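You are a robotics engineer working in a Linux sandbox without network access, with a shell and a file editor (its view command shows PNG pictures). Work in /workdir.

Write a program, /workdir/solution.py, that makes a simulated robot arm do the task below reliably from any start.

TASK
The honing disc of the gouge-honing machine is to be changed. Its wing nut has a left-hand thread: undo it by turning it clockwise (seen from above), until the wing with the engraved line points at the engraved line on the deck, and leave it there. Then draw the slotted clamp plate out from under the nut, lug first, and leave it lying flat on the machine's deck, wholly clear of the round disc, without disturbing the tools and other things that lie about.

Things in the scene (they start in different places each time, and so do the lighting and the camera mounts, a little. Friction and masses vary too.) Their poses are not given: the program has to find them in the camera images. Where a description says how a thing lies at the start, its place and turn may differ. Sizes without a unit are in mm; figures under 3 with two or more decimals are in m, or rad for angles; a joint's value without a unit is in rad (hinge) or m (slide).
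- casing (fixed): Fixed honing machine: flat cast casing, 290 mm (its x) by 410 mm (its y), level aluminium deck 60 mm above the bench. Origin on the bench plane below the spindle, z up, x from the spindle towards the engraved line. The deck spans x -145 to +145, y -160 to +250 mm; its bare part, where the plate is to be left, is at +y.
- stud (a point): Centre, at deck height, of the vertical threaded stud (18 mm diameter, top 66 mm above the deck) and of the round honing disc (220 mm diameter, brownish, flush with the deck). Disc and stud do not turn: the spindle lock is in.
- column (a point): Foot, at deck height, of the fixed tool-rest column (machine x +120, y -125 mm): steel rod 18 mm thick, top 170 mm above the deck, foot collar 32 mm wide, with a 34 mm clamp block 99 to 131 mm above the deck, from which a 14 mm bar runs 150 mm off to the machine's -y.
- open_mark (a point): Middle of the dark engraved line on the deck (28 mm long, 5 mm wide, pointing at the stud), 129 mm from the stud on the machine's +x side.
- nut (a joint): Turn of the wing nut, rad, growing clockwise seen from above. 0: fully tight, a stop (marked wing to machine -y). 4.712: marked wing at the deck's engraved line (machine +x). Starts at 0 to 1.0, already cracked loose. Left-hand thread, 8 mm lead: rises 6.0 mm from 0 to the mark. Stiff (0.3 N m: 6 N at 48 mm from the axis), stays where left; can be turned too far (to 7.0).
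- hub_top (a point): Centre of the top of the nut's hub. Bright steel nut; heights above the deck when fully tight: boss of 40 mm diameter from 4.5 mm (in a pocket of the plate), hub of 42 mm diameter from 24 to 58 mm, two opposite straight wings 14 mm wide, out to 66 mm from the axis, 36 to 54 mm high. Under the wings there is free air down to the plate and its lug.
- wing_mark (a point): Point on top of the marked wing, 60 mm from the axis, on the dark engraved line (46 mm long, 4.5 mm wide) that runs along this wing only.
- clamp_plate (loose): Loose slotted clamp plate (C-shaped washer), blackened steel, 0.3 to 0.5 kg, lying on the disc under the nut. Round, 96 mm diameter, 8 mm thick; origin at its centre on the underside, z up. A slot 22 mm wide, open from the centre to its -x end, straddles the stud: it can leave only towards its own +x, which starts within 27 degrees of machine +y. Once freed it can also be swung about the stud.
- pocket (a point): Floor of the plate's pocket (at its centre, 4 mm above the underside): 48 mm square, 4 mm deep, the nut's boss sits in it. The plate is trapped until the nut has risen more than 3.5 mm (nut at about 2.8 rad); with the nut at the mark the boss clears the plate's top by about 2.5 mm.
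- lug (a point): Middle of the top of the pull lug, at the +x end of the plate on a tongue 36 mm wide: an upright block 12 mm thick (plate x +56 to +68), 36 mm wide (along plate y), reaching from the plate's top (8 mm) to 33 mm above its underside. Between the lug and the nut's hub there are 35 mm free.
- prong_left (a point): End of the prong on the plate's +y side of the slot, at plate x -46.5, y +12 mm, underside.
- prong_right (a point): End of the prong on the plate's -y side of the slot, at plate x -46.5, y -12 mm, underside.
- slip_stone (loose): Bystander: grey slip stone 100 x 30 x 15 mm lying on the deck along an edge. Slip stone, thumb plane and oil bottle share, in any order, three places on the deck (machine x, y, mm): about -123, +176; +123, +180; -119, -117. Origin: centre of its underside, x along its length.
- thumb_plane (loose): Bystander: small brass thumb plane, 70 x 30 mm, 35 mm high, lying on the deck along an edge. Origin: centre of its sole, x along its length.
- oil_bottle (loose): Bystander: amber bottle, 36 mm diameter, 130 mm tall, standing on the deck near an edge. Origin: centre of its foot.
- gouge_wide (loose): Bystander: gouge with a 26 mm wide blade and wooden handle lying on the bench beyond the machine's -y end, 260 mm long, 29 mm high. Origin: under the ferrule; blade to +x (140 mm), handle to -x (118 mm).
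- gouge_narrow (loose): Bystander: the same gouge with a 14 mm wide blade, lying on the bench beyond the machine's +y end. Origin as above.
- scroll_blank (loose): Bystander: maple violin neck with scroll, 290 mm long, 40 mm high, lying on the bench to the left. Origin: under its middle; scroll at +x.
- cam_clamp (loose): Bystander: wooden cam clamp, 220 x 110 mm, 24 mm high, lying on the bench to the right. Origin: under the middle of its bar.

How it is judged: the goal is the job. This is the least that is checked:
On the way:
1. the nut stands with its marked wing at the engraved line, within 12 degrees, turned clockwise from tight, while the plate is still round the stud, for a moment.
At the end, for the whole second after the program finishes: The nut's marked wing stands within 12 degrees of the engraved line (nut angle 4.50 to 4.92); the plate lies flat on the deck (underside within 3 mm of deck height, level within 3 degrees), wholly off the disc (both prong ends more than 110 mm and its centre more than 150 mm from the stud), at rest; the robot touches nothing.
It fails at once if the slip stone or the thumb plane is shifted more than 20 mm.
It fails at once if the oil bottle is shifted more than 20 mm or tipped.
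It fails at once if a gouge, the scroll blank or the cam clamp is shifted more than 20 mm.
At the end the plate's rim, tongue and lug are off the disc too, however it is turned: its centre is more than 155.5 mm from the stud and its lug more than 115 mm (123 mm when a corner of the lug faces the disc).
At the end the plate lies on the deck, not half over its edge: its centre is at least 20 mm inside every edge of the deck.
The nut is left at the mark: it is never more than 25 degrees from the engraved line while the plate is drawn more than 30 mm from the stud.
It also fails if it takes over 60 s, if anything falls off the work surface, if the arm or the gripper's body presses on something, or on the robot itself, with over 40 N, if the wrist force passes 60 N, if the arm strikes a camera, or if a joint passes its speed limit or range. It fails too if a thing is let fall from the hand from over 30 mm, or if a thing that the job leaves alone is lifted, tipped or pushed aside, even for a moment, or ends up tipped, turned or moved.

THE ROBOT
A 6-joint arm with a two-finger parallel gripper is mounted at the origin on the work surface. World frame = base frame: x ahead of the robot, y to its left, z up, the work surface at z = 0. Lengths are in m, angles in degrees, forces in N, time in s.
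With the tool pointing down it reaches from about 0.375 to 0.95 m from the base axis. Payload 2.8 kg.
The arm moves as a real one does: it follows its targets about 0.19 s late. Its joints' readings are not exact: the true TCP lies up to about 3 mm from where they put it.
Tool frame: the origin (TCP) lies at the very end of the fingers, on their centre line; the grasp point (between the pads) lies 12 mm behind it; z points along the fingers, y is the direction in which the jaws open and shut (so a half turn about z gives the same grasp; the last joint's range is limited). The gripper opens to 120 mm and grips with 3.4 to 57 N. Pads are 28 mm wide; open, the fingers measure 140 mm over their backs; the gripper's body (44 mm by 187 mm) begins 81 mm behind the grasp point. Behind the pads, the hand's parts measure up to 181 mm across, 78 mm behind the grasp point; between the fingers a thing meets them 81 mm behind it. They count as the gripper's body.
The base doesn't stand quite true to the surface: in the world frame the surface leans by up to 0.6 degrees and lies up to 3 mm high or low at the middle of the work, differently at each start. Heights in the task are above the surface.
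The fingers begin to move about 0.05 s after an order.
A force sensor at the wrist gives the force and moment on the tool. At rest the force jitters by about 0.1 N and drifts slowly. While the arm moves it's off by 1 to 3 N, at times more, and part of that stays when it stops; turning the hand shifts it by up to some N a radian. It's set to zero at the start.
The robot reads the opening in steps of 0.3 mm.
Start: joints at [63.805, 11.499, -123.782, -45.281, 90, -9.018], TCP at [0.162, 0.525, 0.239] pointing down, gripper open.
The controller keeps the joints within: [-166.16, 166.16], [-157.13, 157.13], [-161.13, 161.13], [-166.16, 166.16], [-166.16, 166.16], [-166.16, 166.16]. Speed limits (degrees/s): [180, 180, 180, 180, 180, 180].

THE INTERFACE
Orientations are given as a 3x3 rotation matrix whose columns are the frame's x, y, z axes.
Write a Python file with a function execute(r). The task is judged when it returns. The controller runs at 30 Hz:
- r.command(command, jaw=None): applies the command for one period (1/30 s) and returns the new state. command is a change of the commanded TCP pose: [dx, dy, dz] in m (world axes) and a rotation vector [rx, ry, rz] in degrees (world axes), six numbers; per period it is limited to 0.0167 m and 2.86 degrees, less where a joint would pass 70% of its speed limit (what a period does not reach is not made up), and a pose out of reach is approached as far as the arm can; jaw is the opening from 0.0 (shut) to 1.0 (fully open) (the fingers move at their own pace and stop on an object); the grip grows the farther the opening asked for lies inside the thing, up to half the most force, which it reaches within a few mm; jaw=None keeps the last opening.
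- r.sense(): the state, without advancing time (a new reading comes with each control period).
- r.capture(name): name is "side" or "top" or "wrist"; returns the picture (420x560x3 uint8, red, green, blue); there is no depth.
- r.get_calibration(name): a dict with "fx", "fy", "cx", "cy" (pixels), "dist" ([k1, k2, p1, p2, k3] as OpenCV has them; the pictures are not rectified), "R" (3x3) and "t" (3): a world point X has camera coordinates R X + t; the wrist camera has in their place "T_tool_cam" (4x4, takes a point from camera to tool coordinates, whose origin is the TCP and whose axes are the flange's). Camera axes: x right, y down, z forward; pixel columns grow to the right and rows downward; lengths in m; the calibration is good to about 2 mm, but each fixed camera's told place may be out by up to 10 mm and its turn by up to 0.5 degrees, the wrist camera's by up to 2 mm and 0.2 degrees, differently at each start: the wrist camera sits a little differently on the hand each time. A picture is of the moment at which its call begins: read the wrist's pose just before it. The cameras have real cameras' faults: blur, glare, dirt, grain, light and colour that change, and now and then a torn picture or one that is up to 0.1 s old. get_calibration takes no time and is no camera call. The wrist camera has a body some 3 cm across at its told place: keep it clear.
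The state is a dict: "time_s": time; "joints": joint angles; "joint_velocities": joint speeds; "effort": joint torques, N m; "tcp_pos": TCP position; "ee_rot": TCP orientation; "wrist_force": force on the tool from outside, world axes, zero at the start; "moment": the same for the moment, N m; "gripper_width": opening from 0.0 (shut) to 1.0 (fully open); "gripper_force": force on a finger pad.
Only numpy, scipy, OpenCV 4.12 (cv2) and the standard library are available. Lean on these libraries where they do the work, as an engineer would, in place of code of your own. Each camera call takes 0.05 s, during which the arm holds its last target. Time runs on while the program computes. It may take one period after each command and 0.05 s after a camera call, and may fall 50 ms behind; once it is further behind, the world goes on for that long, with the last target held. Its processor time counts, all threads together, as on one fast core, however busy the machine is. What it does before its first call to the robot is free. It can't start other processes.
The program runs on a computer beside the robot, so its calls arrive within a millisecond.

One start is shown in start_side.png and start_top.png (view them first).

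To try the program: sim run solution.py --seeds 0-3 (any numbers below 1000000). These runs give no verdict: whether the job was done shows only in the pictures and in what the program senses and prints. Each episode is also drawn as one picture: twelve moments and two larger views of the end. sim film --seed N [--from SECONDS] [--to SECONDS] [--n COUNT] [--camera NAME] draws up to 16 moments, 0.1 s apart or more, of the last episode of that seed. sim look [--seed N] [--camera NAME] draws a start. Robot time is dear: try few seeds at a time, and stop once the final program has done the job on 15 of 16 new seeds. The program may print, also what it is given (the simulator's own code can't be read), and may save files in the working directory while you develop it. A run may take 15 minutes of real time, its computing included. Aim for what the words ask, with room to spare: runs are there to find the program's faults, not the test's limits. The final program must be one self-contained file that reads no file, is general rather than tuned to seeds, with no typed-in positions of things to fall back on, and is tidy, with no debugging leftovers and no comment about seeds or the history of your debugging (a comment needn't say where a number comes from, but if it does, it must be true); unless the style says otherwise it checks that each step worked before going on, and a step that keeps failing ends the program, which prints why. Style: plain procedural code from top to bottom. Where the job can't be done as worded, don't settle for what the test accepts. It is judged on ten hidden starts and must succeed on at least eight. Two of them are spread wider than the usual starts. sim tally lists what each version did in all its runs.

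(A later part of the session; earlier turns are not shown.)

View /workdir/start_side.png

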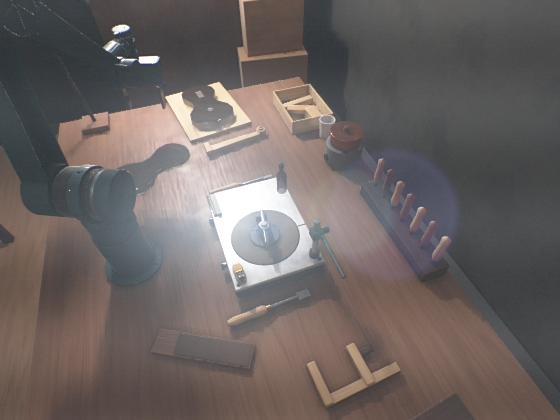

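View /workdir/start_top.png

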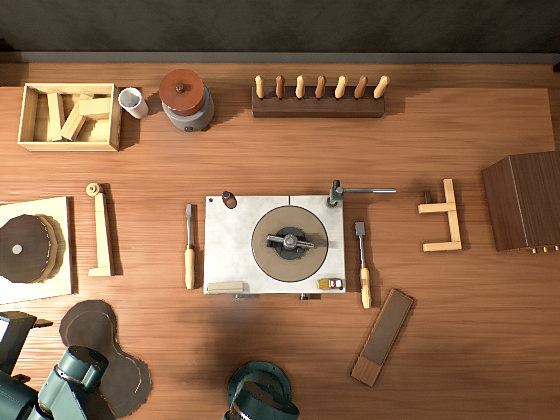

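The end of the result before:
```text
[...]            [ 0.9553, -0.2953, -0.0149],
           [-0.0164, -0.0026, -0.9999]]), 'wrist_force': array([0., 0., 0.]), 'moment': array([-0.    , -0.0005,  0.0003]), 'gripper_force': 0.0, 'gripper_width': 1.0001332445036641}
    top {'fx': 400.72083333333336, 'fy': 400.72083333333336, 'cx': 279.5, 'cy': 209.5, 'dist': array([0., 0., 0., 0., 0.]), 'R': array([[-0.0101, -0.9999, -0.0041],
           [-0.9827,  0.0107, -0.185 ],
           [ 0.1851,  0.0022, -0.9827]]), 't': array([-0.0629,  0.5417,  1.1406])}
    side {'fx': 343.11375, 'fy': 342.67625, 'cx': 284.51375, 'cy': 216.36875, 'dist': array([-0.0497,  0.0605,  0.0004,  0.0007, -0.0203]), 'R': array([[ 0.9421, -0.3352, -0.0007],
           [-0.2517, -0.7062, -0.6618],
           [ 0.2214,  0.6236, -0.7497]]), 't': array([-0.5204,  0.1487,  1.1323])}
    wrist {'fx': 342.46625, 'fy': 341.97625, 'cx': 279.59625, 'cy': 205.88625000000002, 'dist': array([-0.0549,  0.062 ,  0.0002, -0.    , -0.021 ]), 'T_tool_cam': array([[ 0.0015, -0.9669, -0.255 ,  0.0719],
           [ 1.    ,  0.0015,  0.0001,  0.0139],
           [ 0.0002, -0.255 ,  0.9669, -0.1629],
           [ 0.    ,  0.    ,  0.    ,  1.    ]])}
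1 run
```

```bash
cd /workdir; cat > base.py <<'E'
import cv2
import numpy as np
from scipy.ndimage import gaussian_filter1d, map_coordinates
from scipy.optimize import least_squares, minimize
from scipy.spatial.transform import Rotation
RATE=30
def rot_z(a): return Rotation.from_euler("z",a,degrees=True).as_matrix()
def tool_down(yaw): return rot_z(yaw)@np.diag([1.,-1,-1])
def wrap(a,p=360): return (a+p/2)%p-p/2
def tool_yaw(s):
    j=s["joints"]; g=j[0]-j[5]; R=s["ee_rot"]
    return g+wrap(np.degrees(np.arctan2(R[1,0],R[0,0]))-g)
def hold(r,t,jaw=None):
    for _ in range(round(t*RATE)): s=r.command(np.zeros(6),jaw)
    return s
def move(r,pos,yaw,speed=.25):
    s=r.sense(); d=pos-s["tcp_pos"]; y0=tool_yaw(s); dy=yaw-y0
    tilt=Rotation.from_matrix(tool_down(y0)@s["ee_rot"].T).as_rotvec(degrees=True)
    n=int(RATE*max(.25,1.57*np.linalg.norm(d)/speed,1.57*abs(dy)/75))+1
    for f in np.diff((1-np.cos(np.linspace(0,np.pi,n+1)))/2):
        r.command(f*np.r_[d,tilt+[0,0,dy]])
    return hold(r,.5)
def look(r,name):
    c=r.get_calibration(name); s=r.sense(); im=r.capture(name)
    if name=="wrist":
        T=c["T_tool_cam"]; R=(s["ee_rot"]@T[:3,:3]).T; t=-R@(s["tcp_pos"]+s["ee_rot"]@T[:3,3])
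    else: R,t=c["R"],c["t"]
    return dict(image=im,R=R,t=t,K=np.array([[c["fx"],0,c["cx"]],[0,c["fy"],c["cy"]],[0,0,1]]),dist=np.array(c["dist"]))
def project(v,P):
    return cv2.projectPoints(P.reshape(-1,3),cv2.Rodrigues(v["R"])[0],v["t"],v["K"],v["dist"])[0].reshape(P.shape[:-1]+(2,))
def coarse(v):
    c=.005
    X,Y=np.meshgrid(np.arange(.05,1.15,c),np.arange(-.65,.65,c),indexing="ij")
    uv=project(v,np.dstack([X,Y,X*0+.06])).astype(np.float32)
    g=cv2.remap(np.log(cv2.GaussianBlur(v["image"][...,2].astype(np.float32),(0,0),.8)+30),uv,None,cv2.INTER_LINEAR,borderMode=cv2.BORDER_REPLICATE)
    a=np.arange(-64,65)*c; U,V=np.meshgrid(a,a,indexing="ij"); best=(-1,)
    for yaw in range(-90,91,3):
        x,y,_=np.moveaxis(np.dstack([U,V,U*0])@rot_z(yaw),2,0)
        out=np.maximum(abs(x)-.145,abs(y-.045)-.205)
        m=cv2.matchTemplate(g,((out<0)&(np.hypot(x,y)>.11)).astype(np.float32),cv2.TM_CCOEFF_NORMED,mask=(out<.025).astype(np.float32))
        _,s,_,(j,i)=cv2.minMaxLoc(np.nan_to_num(m,nan=0,posinf=0,neginf=0))
        best=max(best,(s,X[i+64,j+64],Y[i+64,j+64],yaw))
    return best
E
cat > t.py <<'E'
from base import *
import time
for i in range(1,10):
    v=dict(image=cv2.imread(f'pics/look_{i}.png')[...,::-1],R=np.array([[-0.0101, -0.9999, -0.0041],[-0.9827,  0.0107, -0.185 ],[ 0.1851,  0.0022, -0.9827]]),t=np.array([-0.0629,  0.5417,  1.1406]),K=np.array([[400.7,0,279.5],[0,400.7,209.5],[0,0,1]]),dist=np.zeros(5))
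    t=time.process_time();print(np.round(coarse(v),3),time.process_time()-t)
E
python3 t.py
```

```text
[  0.759   0.525  -0.115 -21.   ] 0.534805712
[ 0.67   0.55  -0.045 21.   ] 0.5175494090000001
[0.719 0.54  0.045 0.   ] 0.4926017100000002
[ 0.746  0.535 -0.115  0.   ] 0.4978125150000001
[  0.766   0.545  -0.18  -21.   ] 0.4975179129999998
[ 0.756  0.525 -0.13  -9.   ] 0.48551674200000017
[ 0.782  0.535 -0.11  -6.   ] 0.48846780700000014
[ 7.52e-01  5.35e-01  5.00e-03 -1.50e+01] 0.4897849780000003
[ 0.755  0.525  0.035 12.   ] 0.48665310400000017
```

```bash
cd /workdir; cp base.py p1.py; cat >> p1.py <<'E'
import pickle
def execute(r):
    np.set_printoptions(precision=4,suppress=True)
    hold(r,.3)
    V=[look(r,"top")]; sc,x,y,yaw=coarse(V[0]); print(sc,x,y,yaw)
    s=r.sense(); move(r,s["tcp_pos"]+[0,0,.06],tool_yaw(s))
    for z,a in ((.28,0),(.28,90),(.28,-90),(.17,-90),(.17,0),(.17,90),(.17,45)):
        s=move(r,np.array([x,y,z]),yaw+a)
        print(round(s["time_s"],1),s["tcp_pos"]-[x,y,z],tool_yaw(s)-yaw-a,s["ee_rot"][:2,2],s["joints"].round(1),s["wrist_force"].round(1),s["moment"].round(2))
        s=hold(r,.4); print("     ",s["tcp_pos"]-[x,y,z],tool_yaw(s)-yaw-a)
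        V.append(look(r,"wrist")); V[-1]["s"]=s
    for i in range(40):
        s=r.command(np.zeros(6),.22)
        if i%4==0: print(round(s["gripper_width"],3),end=" ")
    V.append(look(r,"wrist"));V.append(look(r,"side"))
    pickle.dump(V,open(f"d/v_{x:.3f}_{y:.3f}_{yaw}.pkl","wb"))
E
sim run p1.py --seeds 0-2; python3 -c "
import cv2,numpy as np,pickle,glob
R=[]
for f in sorted(glob.glob('d/v_*')):
    V=pickle.load(open(f,'rb')); R.append(np.hstack([V[i]['image'][...,::-1] for i in (1,5,8)]))
cv2.imwrite('m.png',np.vstack(R))"
```

View /workdir/m.png

```text
seed 0: ran (26.82 s, 0.38 s of it while the program computed)
  peaks (forces smoothed over 0.04 s; joint_speed as a share of its limit): {'wrist_N': 2.07, 'joint_speed': 0.41}
  printed:
    0.758702278137207 0.5249999999999998 -0.11499999999999955 -21
    6.8 [0.0009 0.0005 0.0021] 0.013901926580555113 [ 0.0051 -0.0121] [ -21.3    5.3 -122.7  -38.5   89.5   -0.3] [ 0.6 -0.6  0.6] [-0.   -0.01 -0.01]
          [0.0004 0.0006 0.0017] 0.00525684890205369
    9.6 [-0.0001 -0.0001 -0.0001] -0.028985316741483302 [0.0018 0.0072] [ -21.8    5.4 -122.6  -37.9   90.4  -90.8] [0.3 0.2 0.6] [-0. -0.  0.]
          [-0.0001  0.     -0.0001] -0.0016962329829652845
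    14.4 [0.     0.0001 0.    ] 0.0063980146211264355 [-0.0068 -0.0062] [ -21.4    5.5 -122.3  -37.6   89.5   89.6] [-0.5 -1.1  0.7] [-0.03 -0.   -0.02]
          [0. 0. 0.] 0.002596342618204517
    16.0 [0.0008 0.0007 0.0008] 0.08831746767373261 [ 0.0007 -0.0013] [ -21.5   19.3 -129.3  -58.7   89.9   89.4] [-0.4 -1.1  0.6] [-0.03  0.01 -0.02]
          [ 0.0001 -0.0001  0.0001] -0.004106389868326232
    18.9 [-0.0001  0.     -0.0001] -0.007809404977127343 [-0.0002  0.0001] [ -21.6   19.4 -129.4  -58.7   90.    -0.6] [ 0.7 -0.5  0.7] [-0.03 -0.02 -0.01]
          [-0.0001 -0.     -0.0001] 0.002990194842823257
    21.7 [-0.0001 -0.     -0.0001] -0.019520813029544115 [-0.0001  0.0001] [ -21.6   19.4 -129.4  -58.7   90.   -90.6] [0.4 0.5 0.6] [ 0.01 -0.   -0.01]
          [-0.0001 -0.     -0.    ] -0.009110360358590697
    23.6 [-0.0001 -0.     -0.0001] 0.04720595902571745 [-0.0001  0.    ] [ -21.6   19.4 -129.4  -58.7   90.   -45.6] [ 0.7 -0.1  0.6] [-0.   -0.02 -0.  ]
          [-0.0001 -0.     -0.0001] 0.0016207646438815004
    1.0 0.818 0.508 0.252 0.223 0.221 0.221 0.221 0.221 0.221 
seed 1: ran (26.43 s, 0.43 s of it while the program computed)
  peaks (forces smoothed over 0.04 s; joint_speed as a share of its limit): {'wrist_N': 1.21, 'joint_speed': 0.41}
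  printed:
    0.7000854015350342 0.5449999999999998 -0.019999999999999463 21
    6.4 [0.0007 0.0002 0.0013] 0.04352121087464411 [ 0.0046 -0.0016] [ -11.1    6.4 -121.4  -38.1   90.   -32.2] [-0.7  0.2 -0.2] [ 0.  0. -0.]
          [0.0002 0.0002 0.0007] 0.043347577666153825
    9.2 [-0.     -0.0004  0.0001] -0.0657520291500191 [-0.0008 -0.0005] [ -11.2    6.5 -121.3  -37.8   90.  -122.2] [0.3 0.5 0.2] [-0.01 -0.   -0.01]
          [-0.     -0.0001 -0.    ] -0.035029023928885294
    14.0 [ 0.     -0.0005  0.0001] -0.061675471173231244 [-0.0006 -0.0009] [ -11.2    6.5 -121.4  -37.8   89.9   57.8] [-0.8  0.9  0.1] [-0.01  0.01 -0.01]
          [ 0.0005 -0.0007  0.0005] -0.07281318944146165
    15.6 [0.     0.0003 0.0004] 0.023155358406370397 [ 0.0005 -0.0015] [ -11.1   20.  -128.1  -58.2   89.9   57.8] [-0.8  0.4 -0.2] [-0.    0.01 -0.01]
          [-0.0003  0.0004 -0.0002] 0.022683169492012212
    18.5 [-0.0003  0.0008 -0.0003] 0.09500402297430455 [-0.0004  0.0005] [ -11.1   20.1 -128.1  -58.2   90.   -32.2] [-0.4 -0.2  0.2] [-0.01  0.   -0.01]
          [-0.0002  0.0008 -0.0003] 0.10817049633234888
    21.3 [-0.0003 -0.0004 -0.0002] -0.06644841031740611 [-0.0003  0.0004] [ -11.3   20.1 -128.1  -58.2   90.  -122.2] [0.3 0.4 0.1] [-0.   -0.   -0.01]
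          [-0.0003 -0.0005 -0.0002] -0.06035375885669225
    23.2 [ 0.001  -0.0009  0.0007] -0.016873293380243126 [ 0.002  -0.0008] [ -11.3   20.1 -128.   -58.2   90.   -77.2] [-0.1 -0.   0.1] [0.   0.01 0.  ]
          [ 0.0006 -0.001   0.0004] -0.06429681104550866
    1.0 0.818 0.508 0.252 0.223 0.221 0.221 0.221 0.221 0.221 
seed 2: ran (26.08 s, 0.45 s of it while the program computed)
  peaks (forces smoothed over 0.04 s; joint_speed as a share of its limit): {'wrist_N': 2.07, 'joint_speed': 0.41}
  printed:
    0.723940908908844 0.5399999999999998 0.0500000000000006 0
    6.0 [0.0008 0.0007 0.002 ] 0.017675246956821322 [ 0.0071 -0.0084] [  -3.6    5.9 -121.9  -38.3   89.5   -3.6] [-0.3  0.3  0.8] [ 0.01 -0.   -0.  ]
          [0.0005 0.0006 0.0017] 0.0075728147339027
    8.9 [ 0.0001 -0.0002  0.0002] -0.02356564894131452 [0.0001 0.006 ] [  -4.     6.  -121.8  -37.9   90.3  -94. ] [0.2 0.1 0.6] [ 0.01 -0.01 -0.  ]
          [ 0.0001 -0.      0.0001] 0.00018991989691130584
    13.6 [-0.0002  0.     -0.0003] -0.0010550170487704236 [-0.0034 -0.0062] [  -3.7    6.1 -121.7  -37.7   89.6   86.3] [-0.1  0.1  0.7] [ 0.01 -0.02 -0.  ]
          [-0.0004  0.0001 -0.0004] 0.004730396780416868
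    15.3 [0.0007 0.0014 0.0009] 0.13486455408045117 [ 0.0016 -0.0009] [  -3.7   19.8 -128.5  -58.4   90.    86.2] [-0.6  0.6  0.9] [ 0.02 -0.    0.  ]
          [0.0002 0.     0.0002] -0.0016703175246277624
    18.1 [ 0.0001 -0.      0.0001] -0.010550328704091338 [0.0005 0.0004] [  -3.9   19.8 -128.6  -58.4   90.    -3.9] [-0.1  0.2  0.6] [ 0. -0.  0.]
          [ 0.0001 -0.      0.0001] 1.0409845389691696e-05
    21.0 [ 0.0001 -0.      0.0001] -0.043886708033141986 [0.0006 0.0004] [  -3.9   19.8 -128.6  -58.4   90.   -93.8] [0.3 0.2 0.5] [ 0.02 -0.01  0.  ]
          [-0.0005 -0.0003 -0.0003] -0.034715394102107666
    22.9 [-0.0009 -0.0003 -0.0007] 0.044772533114290525 [-0.0022 -0.0007] [  -3.9   19.8 -128.7  -58.4   90.   -48.9] [-0.2 -0.1  0.5] [ 0. -0. -0.]
          [-0.0008 -0.0003 -0.0006] -0.0022531033242714216
    1.0 0.818 0.508 0.252 0.223 0.221 0.221 0.221 0.221 0.221 
seed 0 drawn, picture: /workdir/pics/film_4_0.png
seed 1 drawn, picture: /workdir/pics/film_4_1.png
seed 2 drawn, picture: /workdir/pics/film_4_2.png
3 run
```

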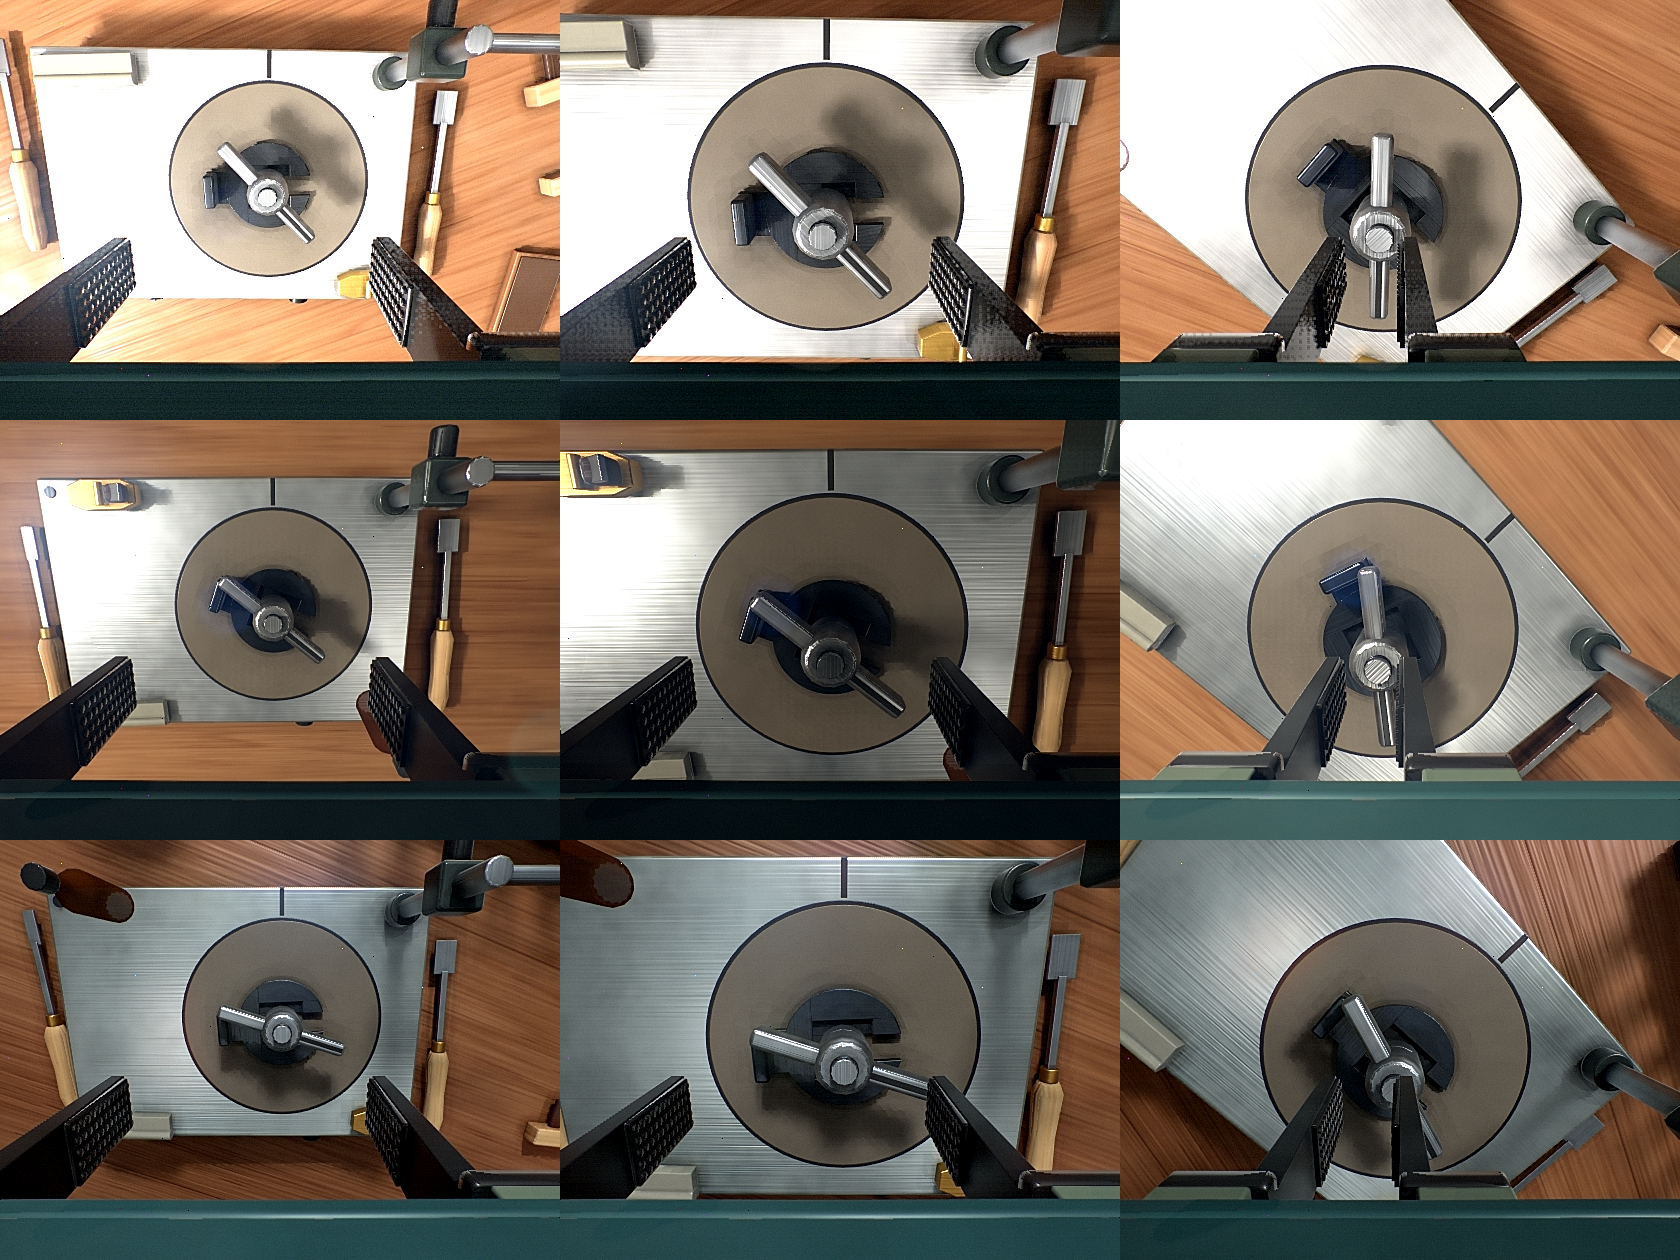

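```bash
cd /workdir; cat > t.py <<'E'
from base import *
import pickle,glob
np.set_printoptions(precision=2,suppress=True)
def sample(v,P,im): return cv2.remap(im,project(v,P).astype(np.float32),None,cv2.INTER_CUBIC)
def back(v,uv,z):
    n=cv2.undistortPoints(uv.reshape(-1,1,2),v["K"],v["dist"])[:,0]; d=np.c_[n,np.ones(len(n))]@v["R"]; o=-v["R"].T@v["t"]
    return o+d*((z-o[2])/d[:,2:])
def rim(v,c,w):
    g=np.log(v["image"].mean(2).astype(np.float32)+20)
    a=np.radians(np.arange(0,360,3));u=np.c_[np.cos(a),np.sin(a),a*0]
    rr=.1115+np.arange(-w,w,.00025); P=c+u[:,None]*rr[None,:,None]
    p=gaussian_filter1d(sample(v,P,g),5,axis=1,order=2,mode="nearest")
    return project(v,P[np.arange(len(a)),p.argmax(1)])
rows=[]
for f in sorted(glob.glob('d/v_*')):
    V=pickle.load(open(f,'rb')); _,x,y,yaw=coarse(V[0]); row=[]
    for v in V[1:8]:
        c=np.array([x,y,.06])
        for w in (.03,.006):
            uv=rim(v,c,w)
            fit=least_squares(lambda c:np.linalg.norm(back(v,uv,c[2])-c,axis=1)-.1115,c,loss="cauchy",f_scale=w/15);c=fit.x
        print(c*1000,(abs(fit.fun)<.001).mean().round(2),np.median(abs(fit.fun))*1000)
        a=np.arange(.08,-.08,-.0004);U,W=np.meshgrid(a,a,indexing="ij")
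        row.append(sample(v,c+np.dstack([U,W,U*0+.05])@rot_z(yaw).T,v["image"])[...,::-1])
    rows.append(np.hstack([row[i] for i in (0,3,4,5)]));print()
cv2.imwrite("m.png",np.vstack(rows))
E
python3 t.py
```

View /workdir/m.png

View /workdir/pics/film_4_2.png

```text
[ 522.07 -116.12   64.39] 1.0 0.02486968822157376
[ 521.26 -118.1    64.1 ] 1.0 0.006187538842405971
[ 524.09 -116.97   64.39] 1.0 0.020168807535310418
[ 523.41 -116.77   64.34] 0.95 0.039483909369773806
[ 522.   -116.3    64.54] 0.97 0.18005678831339855
[ 521.31 -117.72   64.04] 0.92 0.1335338766333058
[ 521.42 -116.84   64.51] 0.92 0.09366045316837324

[530.9   42.43  61.41] 1.0 0.055826617106853604
[532.11  41.05  61.45] 1.0 0.052945531966129555
[532.5   43.23  61.97] 1.0 0.04408910261984034
[532.29  43.27  61.54] 0.96 0.09540627643403465
[531.03  42.77  61.25] 0.93 0.12501547461234164
[531.63  41.41  61.03] 0.93 0.21430359072999172
[530.98  41.95  61.04] 0.95 0.09193110999192872

[550.31 -35.01  62.17] 1.0 0.02847358640065828
[549.74 -38.64  62.1 ] 1.0 0.036121064279845405
[553.87 -35.59  61.96] 1.0 0.02241219449442694
[553.42 -35.61  61.55] 0.97 0.049772677298068335
[550.1  -34.79  61.83] 0.93 0.01921048882859433
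[549.29 -38.04  61.75] 0.94 0.2154181154047502
[549.   -36.33  61.81] 0.97 0.10139026883630026
```

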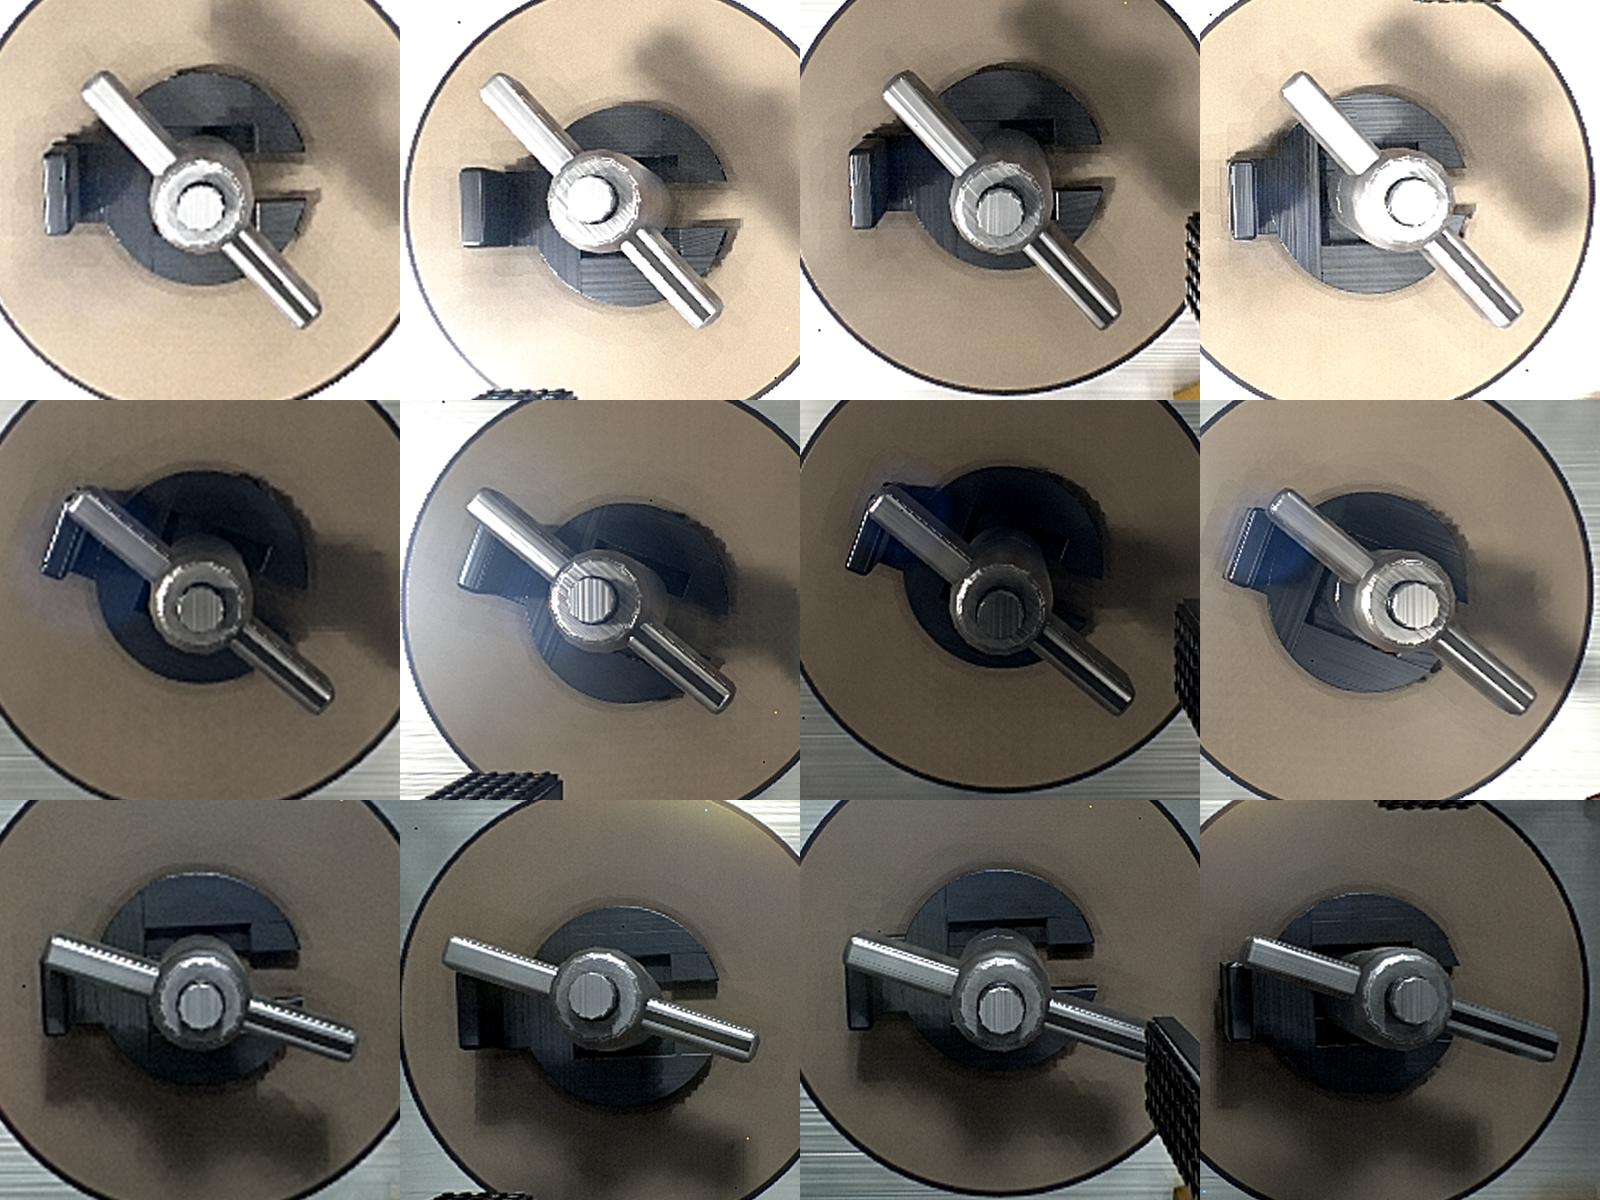

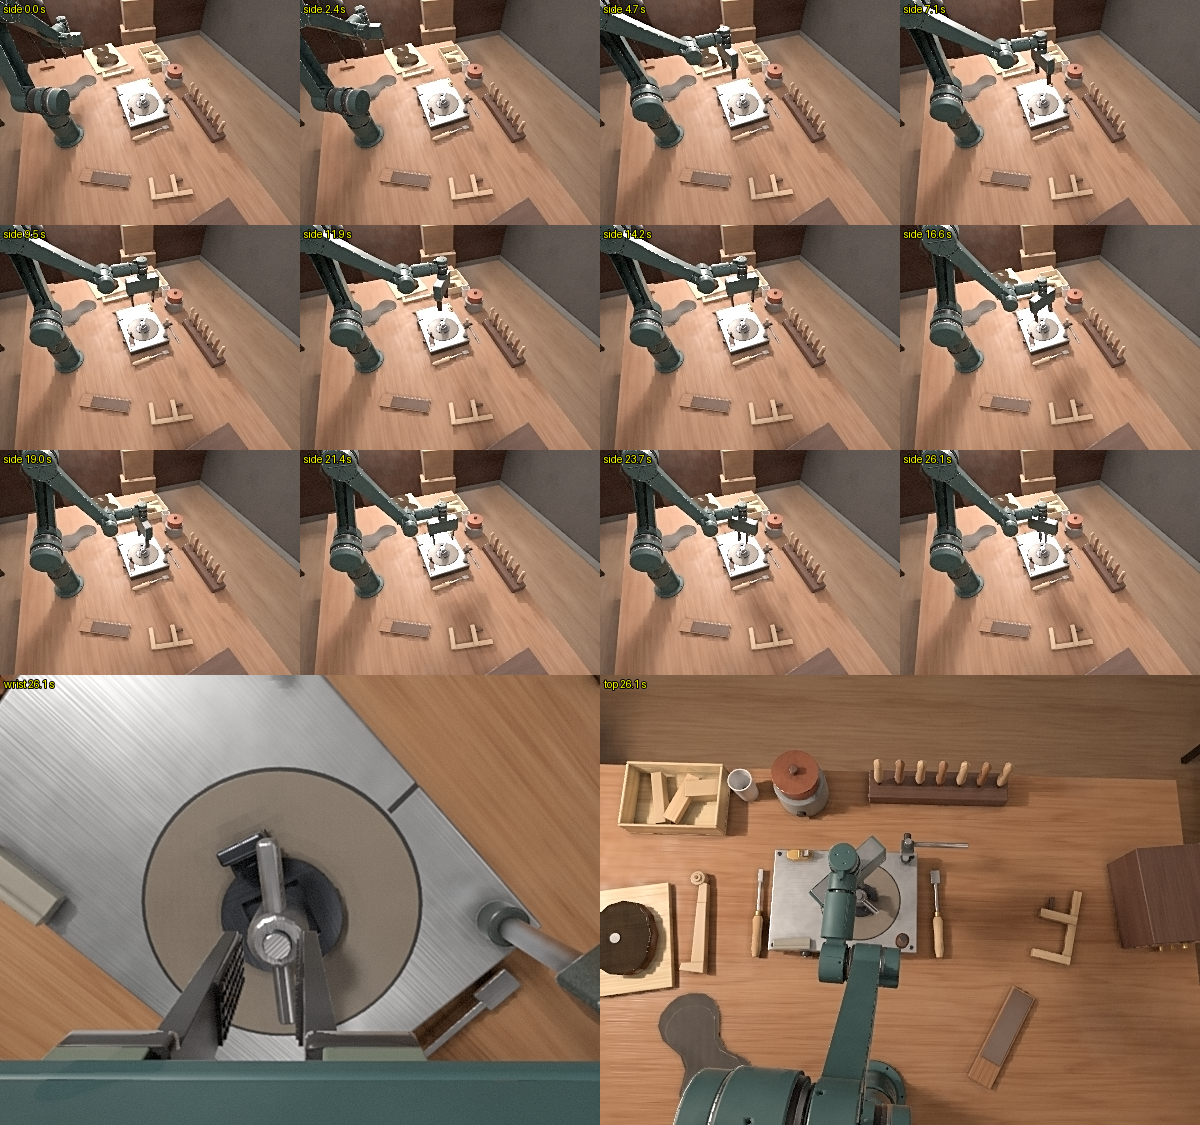

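```bash
cd /workdir; cat > solution.py <<'E'
"""Undo the honing machine's wing nut to the mark, then draw out the clamp plate.

Units: m, degrees, N, s. A heading is an angle about world z, anticlockwise from
world x. The nut's turn grows clockwise from fully tight. A hand pose is
[x, y, z, heading of the tool's x axis], always with the fingers pointing down.
"""
import cv2
import numpy as np
from scipy.ndimage import gaussian_filter1d, map_coordinates
from scipy.optimize import least_squares, minimize
from scipy.spatial.transform import Rotation

# The machine. Heights other than the deck's own are above the deck.
DECK_HEIGHT = 0.060
DECK_MIN = np.array([-0.145, -0.160])
DECK_MAX = np.array([0.145, 0.250])
DISC_RADIUS = 0.110
RIM_RADIUS = 0.1115        # middle of the dark ring round the disc
WING_TOP = 0.054           # with the nut fully tight
RISE_PER_DEGREE = 0.008 / 360
NUT_START = 29.0           # middle of the range in which the nut starts
NUT_OPEN = 270.0
HUB_WIDTH = 0.042
PLATE_RADIUS = 0.048
LUG_OFFSET = 0.062
LUG_THICKNESS = 0.012

# The plan.
TRAVEL_HEIGHT = 0.230
LOOK_HEIGHT = 0.130
HUB_GRIP_HEIGHT = 0.033
LUG_GRIP_HEIGHT = 0.015
HUB_OPENING = 0.064
LUG_OPENING = 0.030
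NUT_TOLERANCE = 4.0
PARK_DISTANCE = 0.180      # from the stud to the plate's centre, along machine +y
TRIES = 3

# The robot.
RATE = 30
FULL_OPENING = 0.120
WRIST_RANGE = 155.0
FORCE_LIMIT = 35.0
FORCE_DEADBAND = 3.0
YIELD_RATE = 0.0004        # m/s for each N beyond the dead band
UP = np.array([0.0, 0.0, 1.0])


# ---------------------------------------------------------------- geometry

def wrap(angle, period=360.0):
    return (angle + period / 2) % period - period / 2


def rot_z(heading):
    return Rotation.from_euler("z", heading, degrees=True).as_matrix()


def direction(heading):
    """Level unit vector for a heading, or for each of an array of headings."""
    a = np.radians(heading)
    return np.stack([np.cos(a), np.sin(a), np.zeros_like(a)], axis=-1)


def heading_of(vector):
    return np.degrees(np.arctan2(vector[1], vector[0]))


# ---------------------------------------------------------------- cameras

def take_view(r, name):
    """The median of three pictures, taken at rest, with the camera's world pose."""
    cal = r.get_calibration(name)
    state = r.sense()
    image = np.median([r.capture(name) for _ in range(3)], axis=0).astype(np.float32)
    if name == "wrist":
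        mount = np.asarray(cal["T_tool_cam"])
        rot = (state["ee_rot"] @ mount[:3, :3]).T
        eye = state["tcp_pos"] + state["ee_rot"] @ mount[:3, 3]
    else:
        rot = np.asarray(cal["R"])
        eye = -rot.T @ cal["t"]
    matrix = np.array([[cal["fx"], 0, cal["cx"]], [0, cal["fy"], cal["cy"]], [0, 0, 1]])
    logs = np.log(cv2.GaussianBlur(image, (0, 0), 0.7) + 20)
    return {"red": logs[..., 0], "blue": logs[..., 2], "grey": logs.mean(axis=2),
            "R": rot, "eye": eye, "K": matrix, "dist": np.asarray(cal["dist"])}


def sample(view, channel, points):
    """Log brightness of a colour channel at an array of world points."""
    local = (points.reshape(-1, 3) - view["eye"]) @ view["R"].T
    pixels = cv2.projectPoints(local, np.zeros(3), np.zeros(3), view["K"], view["dist"])[0]
    values = map_coordinates(view[channel], pixels[:, 0, ::-1].T, order=1, mode="nearest")
    return values.reshape(points.shape[:-1])


def spoke_profiles(view, centre, headings, radii, offsets):
    """For each heading, the brightness across a spoke, averaged along its length."""
    along = direction(headings)[:, None, None] * radii[:, None, None]
    across = direction(headings + 90)[:, None, None] * offsets[:, None]
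    return sample(view, "grey", centre + along + across).mean(axis=1)


def match_deck(view):
    """Rough stud position and machine heading: a pale rectangle with a dark disc in it."""
    cell, half = 0.005, 64
    x, y = np.mgrid[0.0:1.2:cell, -0.7:0.7:cell]
    grid = np.dstack([x, y, np.full_like(x, DECK_HEIGHT)])
    plan = sample(view, "blue", grid)
    u, v = np.mgrid[-half:half + 1, -half:half + 1] * cell
    matches = []
    for heading in range(-90, 91, 4):
        local = np.dstack([u, v]) @ rot_z(heading)[:2, :2]
        outside = np.maximum(DECK_MIN - local, local - DECK_MAX).max(axis=2)
        deck = (outside < 0) & (np.hypot(u, v) > DISC_RADIUS)
        scores = cv2.matchTemplate(plan, deck.astype(np.float32), cv2.TM_CCOEFF_NORMED,
                                   mask=(outside < 0.025).astype(np.float32))
        _, score, _, (col, row) = cv2.minMaxLoc(np.nan_to_num(scores, posinf=0, neginf=0))
        matches.append((grid[row + half, col + half], heading, score))
    return max(matches, key=lambda match: match[2])


def rim_errors(centre, eye, rays):
    hits = eye + rays * (centre[2] - eye[2]) / rays[:, 2:]
    return np.linalg.norm(hits - centre, axis=1) - RIM_RADIUS


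def fit_disc(view, centre):
    """The disc's centre in 3D from the dark ring round it, and the share of the ring seen."""
    spokes = direction(np.arange(0.0, 360.0, 3.0))
    for reach in (0.035, 0.012, 0.005):
        radii = RIM_RADIUS + np.arange(-reach, reach, 0.00025)
        profiles = sample(view, "grey", centre + spokes[:, None] * radii[:, None])
        valley = gaussian_filter1d(profiles, 5, axis=1, order=2, mode="nearest")
        rays = centre + spokes * radii[valley.argmax(axis=1), None] - view["eye"]
        fit = least_squares(rim_errors, centre, args=(view["eye"], rays),
                            loss="cauchy", f_scale=reach / 12)
        centre = fit.x
    return centre, np.mean(np.abs(fit.fun) < 0.001)


def find_mark(view, centre, guess):
    """Heading of the deck's engraved line, or None if it does not stand out."""
    headings = guess + np.arange(-15, 15, 0.1)
    left, line, right = spoke_profiles(view, centre, headings, np.linspace(0.119, 0.139, 12),
                                       np.array([-0.006, 0.0, 0.006])).T
    darkness = gaussian_filter1d(np.minimum(left, right) - line, 5)
    return headings[darkness.argmax()] if darkness.max() > 0.1 else None


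def find_nut(view, centre, machine, guess):
    """The nut's turn, within 90 degrees of the guess, from the long edges of its wings."""
    turns = guess + np.arange(-90, 90, 0.5)
    top = centre + UP * (WING_TOP + RISE_PER_DEGREE * guess)
    edges = 1.0
    for wing in (0, 180):
        profiles = spoke_profiles(view, top, machine + NUT_OPEN - turns + wing,
                                  np.linspace(0.025, 0.062, 12), np.linspace(-0.009, 0.009, 19))
        edges = edges * np.abs(np.diff(profiles, axis=1)).sum(axis=1)
    edges = gaussian_filter1d(np.sqrt(edges), 2, mode="wrap")
    return turns[edges.argmax()] if edges.max() > 2.5 * np.median(edges) else None


def plate_outline():
    """Points round the plate's top edges, and their outward normals, in its own frame."""
    normals = [direction(np.r_[26:160:5, -26:-160:-5].astype(float))]
    points = [normals[0] * PLATE_RADIUS + 0.008 * UP]
    for start, end, facing, count in (
            ((0.068, -0.016, 0.033), (0.068, 0.016, 0.033), 0.0, 16),
            ((0.057, 0.018, 0.033), (0.067, 0.018, 0.033), 90.0, 8),
            ((0.057, -0.018, 0.033), (0.067, -0.018, 0.033), -90.0, 8),
            ((0.047, 0.018, 0.008), (0.056, 0.018, 0.008), 90.0, 6),
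            ((0.047, -0.018, 0.008), (0.056, -0.018, 0.008), -90.0, 6)):
        points.append(np.linspace(start, end, count))
        normals.append(direction(np.full(count, facing)))
    return np.vstack(points), np.vstack(normals)


def plate_cost(pose, view, centre, outline, band):
    """Brightness just inside the outline less that just outside; pose is [mm, mm, heading]."""
    turn = rot_z(pose[2])
    points = centre + np.r_[pose[:2], 0] / 1000 + outline[0] @ turn.T
    normals = outline[1] @ turn.T
    # A wall that faces the camera is outlined by its foot, not by its top.
    points[np.sum(normals * (view["eye"] - points), axis=1) > 0, 2] = centre[2]
    inside, outside = sample(view, "red", np.stack([points - band * normals,
                                                    points + band * normals]))
    return np.tanh((inside - outside) / 0.4).mean()


def find_plate(view, centre, offset, guess):
    """The plate's offset from the stud and its heading, near the given ones, or None."""
    scene = (view, centre, plate_outline())
    pose = min((np.r_[offset[:2] * 1000, guess + turn] for turn in range(-70, 71, 2)),
               key=lambda trial: plate_cost(trial, *scene, 0.005))
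    for band in (0.005, 0.003, 0.0015):
        simplex = pose + np.vstack([np.zeros(3), np.eye(3) * band * 800])
        fit = minimize(plate_cost, pose, args=(*scene, band), method="Nelder-Mead",
                       options={"initial_simplex": simplex, "xatol": 0.1, "fatol": 0.001})
        pose = fit.x
    return (np.r_[pose[:2], 0] / 1000, pose[2]) if fit.fun < -0.3 else None


# ---------------------------------------------------------------- motion
# `hand` is the commanded hand pose; the functions that move the arm keep it up to date.

def hold(r, seconds, opening=None):
    """Stand still, perhaps with a new opening; return the wrist force at the end."""
    jaw = None if opening is None else opening / FULL_OPENING
    forces = [r.command(np.zeros(6), jaw)["wrist_force"] for _ in range(round(seconds * RATE))]
    return np.mean(forces[-4:], axis=0)


def level_hand(r):
    """Point the fingers straight down and return the pose at which the hand rests."""
    hold(r, 0.4)
    state = r.sense()
    heading = heading_of(state["ee_rot"][:, 0])
    tilt = Rotation.from_matrix(rot_z(heading) @ np.diag([1, -1, -1]) @ state["ee_rot"].T)
    for _ in range(5):
        r.command(np.r_[0, 0, 0, tilt.as_rotvec(degrees=True) / 5])
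    return np.r_[state["tcp_pos"], heading]


def progress(seconds):
    """Fractions 0..1, one a period: a move of this long at full speed, with soft ends."""
    speed = np.convolve(np.ones(int(seconds * RATE) + 1), np.hanning(14))
    return np.cumsum(speed) / speed.sum()


def follow(r, hand, path, rest_force=None):
    """Make the steps of a path of hand poses.

    Given the force read with nothing touched, give way to contact, and stop if it is hard.
    """
    for step in np.diff(path, axis=0):
        if rest_force is not None:
            force = r.sense()["wrist_force"] - rest_force
            size = np.linalg.norm(force)
            if size > FORCE_LIMIT:
                raise RuntimeError(f"the hand is blocked ({size:.0f} N)")
            if size > FORCE_DEADBAND:
                step[:3] += force * (1 - FORCE_DEADBAND / size) * YIELD_RATE / RATE
        r.command(np.r_[step[:3], 0, 0, step[3]])
        hand += step


def move(r, hand, position, heading, speed=0.25, turn_speed=80.0, rest_force=None):
    change = np.r_[position, heading] - hand
    seconds = max(np.linalg.norm(change[:3]) / speed, abs(change[3]) / turn_speed)
    follow(r, hand, hand + np.outer(progress(seconds), change), rest_force)


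def lower(r, hand, height, speed, rest_force, touch):
    """Go straight down to a height; stop early and return True on meeting the touch force."""
    drop = hand[2] - height
    for step in np.diff(progress(abs(drop) / speed)) * drop:
        state = r.command([0, 0, -step, 0, 0, 0])
        hand[2] -= step
        if state["wrist_force"][2] - rest_force[2] > touch:
            return True
    return False


def grip(r, hand, height, width, rest_force):
    """Lower the open fingers round a thing and shut them; True if they hold its width."""
    if lower(r, hand, height, 0.05, rest_force, touch=8.0):
        return False
    hold(r, 0.2)
    hold(r, 0.1, width - 0.010)
    follow(r, hand, np.tile(hand, (20, 1)), rest_force)
    state = r.sense()
    return (abs(state["gripper_width"] * FULL_OPENING - width) < 0.004
            and state["gripper_force"] > 8.0)


def let_go(r, hand, opening, height):
    """Open the fingers just enough, rise to a height, and open them out of the camera's way."""
    hold(r, 0.5, opening)
    move(r, hand, np.r_[hand[:2], height], hand[3], speed=0.18)
    hold(r, 0.1, FULL_OPENING)


# ---------------------------------------------------------------- the job

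def observe(r, hand, stud, what, finder, *hints):
    """Run a finder on a wrist view, shifting the hand a little if the view is no good.

    Returns the disc's centre as this view shows it, and what the finder found.
    """
    for attempt in range(TRIES):
        if attempt:
            shift = 0.02 * direction(hand[3] + 120.0 * attempt) + 0.025 * UP
            move(r, hand, hand[:3] + shift, hand[3])
        hold(r, 0.45)
        view = take_view(r, "wrist")
        centre, seen = fit_disc(view, stud)
        if seen > 0.5 and abs(centre[2] - DECK_HEIGHT) < 0.015:
            found = finder(view, centre, *hints)
            if found is not None:
                return centre, found
    raise RuntimeError(f"the wrist camera cannot make out {what}")


def locate_machine(r):
    """Return the hand's pose, the stud's position and the heading of the machine's x axis."""
    for _ in range(TRIES):
        stud, machine, score = match_deck(take_view(r, "top"))
        if score > 0.4:
            break
    else:
        raise RuntimeError("the top camera cannot find the machine")

    hand = level_hand(r)
    move(r, hand, np.r_[hand[:2], DECK_HEIGHT + TRAVEL_HEIGHT], hand[3])
    move(r, hand, stud + TRAVEL_HEIGHT * UP, 90.0, speed=0.35)
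    hold(r, 0.4)
    hand = level_hand(r)

    # The camera's mounting error turns with the hand, so two turns tell it from the stud.
    rows, centres = [], []
    for heading, height in ((90.0, 0.160), (0.0, 0.160)):
        move(r, hand, stud + height * UP, heading)
        stud, machine = observe(r, hand, stud, "the disc and the deck's line", find_mark, machine)
        rows.append(np.c_[np.eye(3), rot_z(heading)[:, :2]])
        centres.append(stud)
    stud = np.linalg.lstsq(np.vstack(rows), np.concatenate(centres), rcond=None)[0][:3]
    return hand, stud, machine


def plan_stroke(r, hand, wing, remaining):
    """Pick the grip along the wings that lets the wrist do most of a clockwise turn."""
    middle = hand[3] + r.sense()["joints"][5]
    low, high = middle - WRIST_RANGE, middle + WRIST_RANGE
    starts = middle + wrap(wing - middle, 180) + np.array([0.0, 180.0, -180.0])
    strokes = [(start, np.clip(remaining, start - high, start - low))
               for start in starts if low <= start <= high]
    return max(strokes, key=lambda stroke: abs(stroke[1]))


def undo_nut(r, hand, stud, machine):
    """Turn the nut by its hub, stroke by stroke, until it is seen to stand at the mark."""
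    _, nut = observe(r, hand, stud, "the nut", find_nut, machine, NUT_START)
    print(f"The nut starts {nut:.1f} degrees from tight.")
    for _ in range(2 + TRIES):
        heading, stroke = plan_stroke(r, hand, machine + NUT_OPEN - nut, NUT_OPEN - nut)
        hub = stud + UP * (HUB_GRIP_HEIGHT + RISE_PER_DEGREE * nut)
        hold(r, 0.1, HUB_OPENING)
        move(r, hand, stud + 0.080 * UP, heading)
        rest_force = hold(r, 0.35)
        if grip(r, hand, hub[2], HUB_WIDTH, rest_force):
            move(r, hand, hand[:3] + UP * RISE_PER_DEGREE * stroke, heading - stroke,
                 turn_speed=55.0, rest_force=rest_force)
            hold(r, 0.25)
            nut += stroke
        let_go(r, hand, HUB_OPENING, stud[2] + LOOK_HEIGHT)

        expected = nut
        _, nut = observe(r, hand, stud, "the nut", find_nut, machine, expected)
        print(f"The nut stands at {nut:.1f} degrees (aimed at {expected:.1f}).")
        if abs(nut - expected) > 45:
            raise RuntimeError("the nut did not follow the hand")
        if abs(nut - NUT_OPEN) < NUT_TOLERANCE:
            return
    raise RuntimeError("the nut could not be brought to the mark")


def drag_plate(r, hand, start, end, rest_force):
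    """Slide the held plate between two poses, each (offset from the stud, heading)."""
    shift, turn = end[0] - start[0], end[1] - start[1]
    fractions = progress(max(np.linalg.norm(shift) / 0.06, abs(turn) / 25.0))
    headings = start[1] + fractions * turn
    lugs = np.outer(fractions, shift) + LUG_OFFSET * direction(headings)
    follow(r, hand, np.c_[lugs, headings], rest_force)


def draw_plate(r, hand, stud, machine):
    """Pull the plate by its lug down the middle of the deck, until it is seen to lie there."""
    lane = machine + 90.0
    parked = (PARK_DISTANCE * direction(lane), lane)
    move(r, hand, stud + LOOK_HEIGHT * UP, machine)
    _, plate = observe(r, hand, stud, "the plate", find_plate, np.zeros(3), lane)
    print(f"The plate points {plate[1] - lane:.1f} degrees from the machine's +y.")
    for _ in range(TRIES):
        # The jaws shut along the plate, so that the hand is narrow across the lane.
        offset, heading = plate
        lug = stud + offset + LUG_OFFSET * direction(heading)
        hold(r, 0.1, LUG_OPENING)
        move(r, hand, lug + 0.080 * UP, heading - 90.0, speed=0.15)
        rest_force = hold(r, 0.4)
        if grip(r, hand, stud[2] + LUG_GRIP_HEIGHT, LUG_THICKNESS, rest_force):
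            # Swing into the lane first: the things on the deck stand to either side of it.
            swung = (rot_z(lane - heading) @ offset, lane)
            drag_plate(r, hand, plate, swung, rest_force)
            drag_plate(r, hand, swung, parked, rest_force)
            hold(r, 0.3)
            lower(r, hand, hand[2] - 0.004, 0.005, rest_force, touch=3.0)
            plate = parked
        let_go(r, hand, LUG_OPENING, stud[2] + TRAVEL_HEIGHT)

        move(r, hand, stud + plate[0] / 2 + TRAVEL_HEIGHT * UP, machine)
        _, plate = observe(r, hand, stud, "the plate", find_plate, *plate)
        x, y, _ = plate[0] @ rot_z(machine)
        print(f"The plate lies at machine x {x * 1000:.0f}, y {y * 1000:.0f} mm.")
        if abs(x) < 0.020 and abs(y - PARK_DISTANCE) < 0.010:
            return
    raise RuntimeError("the plate could not be drawn clear of the disc")


def execute(r):
    try:
        hand, stud, machine = locate_machine(r)
        undo_nut(r, hand, stud, machine)
        draw_plate(r, hand, stud, machine)
        _, nut = observe(r, hand, stud, "the nut", find_nut, machine, NUT_OPEN)
        if abs(nut - NUT_OPEN) > 2 * NUT_TOLERANCE:
            raise RuntimeError(f"the nut has left the mark by {nut - NUT_OPEN:.0f} degrees")
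        print(f"Done: the plate is out, the nut {nut - NUT_OPEN:+.1f} degrees from the mark.")
    except RuntimeError as reason:
        print(f"Stopped: {reason}.")
        hold(r, 0.5, min(FULL_OPENING, r.sense()["gripper_width"] * FULL_OPENING + 0.015))
E
cat > t.py <<'E'
from solution import *
import pickle,glob,time
np.set_printoptions(precision=1,suppress=True)
def cv(v):
    L=np.log(cv2.GaussianBlur(v["image"].astype(np.float32),(0,0),.7)+20)
    return dict(red=L[...,0],blue=L[...,2],grey=L.mean(2),R=v["R"],eye=-v["R"].T@v["t"],K=v["K"],dist=v["dist"])
for f in sorted(glob.glob('d/v_*')):
    V=[cv(v) for v in pickle.load(open(f,'rb'))]; t=time.process_time(); s,m,sc=match_deck(V[0]); print(s*1000,m,sc,time.process_time()-t)
    for v in V[1:8]:
        t=time.process_time()
        c,seen=fit_disc(v,s); mm=find_mark(v,c,m); n=find_nut(v,c,mm,29); p=find_plate(v,c,np.zeros(3),mm+90)
        print(c*1000,round(seen,2),round(mm,1),n,p and (p[0]*1000,round(p[1]-mm-90,1),plate_cost(np.r_[p[0][:2]*1000,p[1]],v,c,plate_outline(),.0015)),round(time.process_time()-t,2))
E
python3 t.py
```

```text
[ 525. -115.   60.] -22 0.7620046734809875 0.5037892770000001
[ 522.  -116.    64.1] 1.0 -21.7 46.0 (array([ 0.7, -0.6,  0. ]), np.float64(2.4), np.float32(-0.55070525)) 0.13
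[ 521.2 -118.1   63.9] 1.0 -21.8 45.5 (array([ 0.4, -0.8,  0. ]), np.float64(2.6), np.float32(-0.53446054)) 0.09
[ 524.1 -116.9   64.2] 1.0 -21.7 47.0 (array([-0.8, -2. ,  0. ]), np.float64(2.4), np.float32(-0.6993375)) 0.09
[ 523.4 -116.7   64.2] 0.94 -21.8 47.0 (array([-1. , -1.8,  0. ]), np.float64(2.6), np.float32(-0.7066403)) 0.09
[ 521.9 -116.2   64.2] 0.97 -21.8 46.5 (array([ 0.7, -0.7,  0. ]), np.float64(2.9), np.float32(-0.6329648)) 0.09
[ 521.3 -117.7   64. ] 0.95 -21.6 45.5 (array([ 0.8, -0.8,  0. ]), np.float64(2.8), np.float32(-0.5824629)) 0.09
[ 521.3 -116.8   64.2] 0.95 -21.8 46.5 (array([ 1.2, -0.6,  0. ]), np.float64(3.1), np.float32(-0.6408157)) 0.09
[540.  45.  60.] -2 0.7009708285331726 0.4909685669999999
[530.9  42.5  61. ] 1.0 0.1 40.5 (array([-0.1, -3. ,  0. ]), np.float64(-21.6), np.float32(-0.6264806)) 0.08
[532.1  41.1  60.9] 1.0 -0.0 39.0 (array([-0.7, -0.9,  0. ]), np.float64(-19.9), np.float32(-0.6805903)) 0.08
[532.5  43.3  61.4] 1.0 0.2 39.0 (array([-0.5, -3.9,  0. ]), np.float64(-14.7), np.float32(-0.49395704)) 0.07
[532.4  43.4  61.2] 0.96 0.2 39.5 (array([ 0.3, -1. ,  0. ]), np.float64(-24.3), np.float32(-0.5127696)) 0.08
[530.9  42.8  60.9] 0.93 0.1 40.0 (array([-0.4, -2.5,  0. ]), np.float64(-20.9), np.float32(-0.68409014)) 0.08
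[531.6  41.4  60.8] 0.94 -0.0 39.0 (array([-0.1,  0.6,  0. ]), np.float64(-20.2), np.float32(-0.62372845)) 0.08
[530.9  42.   60.7] 0.97 -0.0 39.5 (array([ 1. , -0.7,  0. ]), np.float64(-20.3), np.float32(-0.58159226)) 0.08
[545. -20.  60.] 22 0.6858315467834473 0.4862184039999997
[550.3 -35.1  61.5] 1.0 21.1 18.0 (array([-0.8, -0.9,  0. ]), np.float64(12.5), np.float32(-0.49592093)) 0.1
[549.9 -38.8  61.6] 1.0 21.3 18.5 (array([-1.4,  0.6,  0. ]), np.float64(3.2), np.float32(-0.6223993)) 0.1
[554.  -35.5  61.3] 1.0 21.0 17.5 (array([-1.4, -2.7,  0. ]), np.float64(3.8), np.float32(-0.56819457)) 0.1
[553.5 -35.5  61.1] 0.97 21.0 18.0 (array([-1. , -1.7,  0. ]), np.float64(2.0), np.float32(-0.5738093)) 0.1
[550.1 -34.8  61.5] 0.94 21.1 18.0 (array([-0.4, -0.2,  0. ]), np.float64(21.0), np.float32(-0.48369128)) 0.1
[549.5 -38.2  61.5] 0.94 21.2 18.0 (array([-1.2,  1. ,  0. ]), np.float64(4.2), np.float32(-0.6601331)) 0.11
[549.1 -36.4  61.5] 0.95 21.2 18.5 (array([-0.5, -0.4,  0. ]), np.float64(13.1), np.float32(-0.5546615)) 0.1
```

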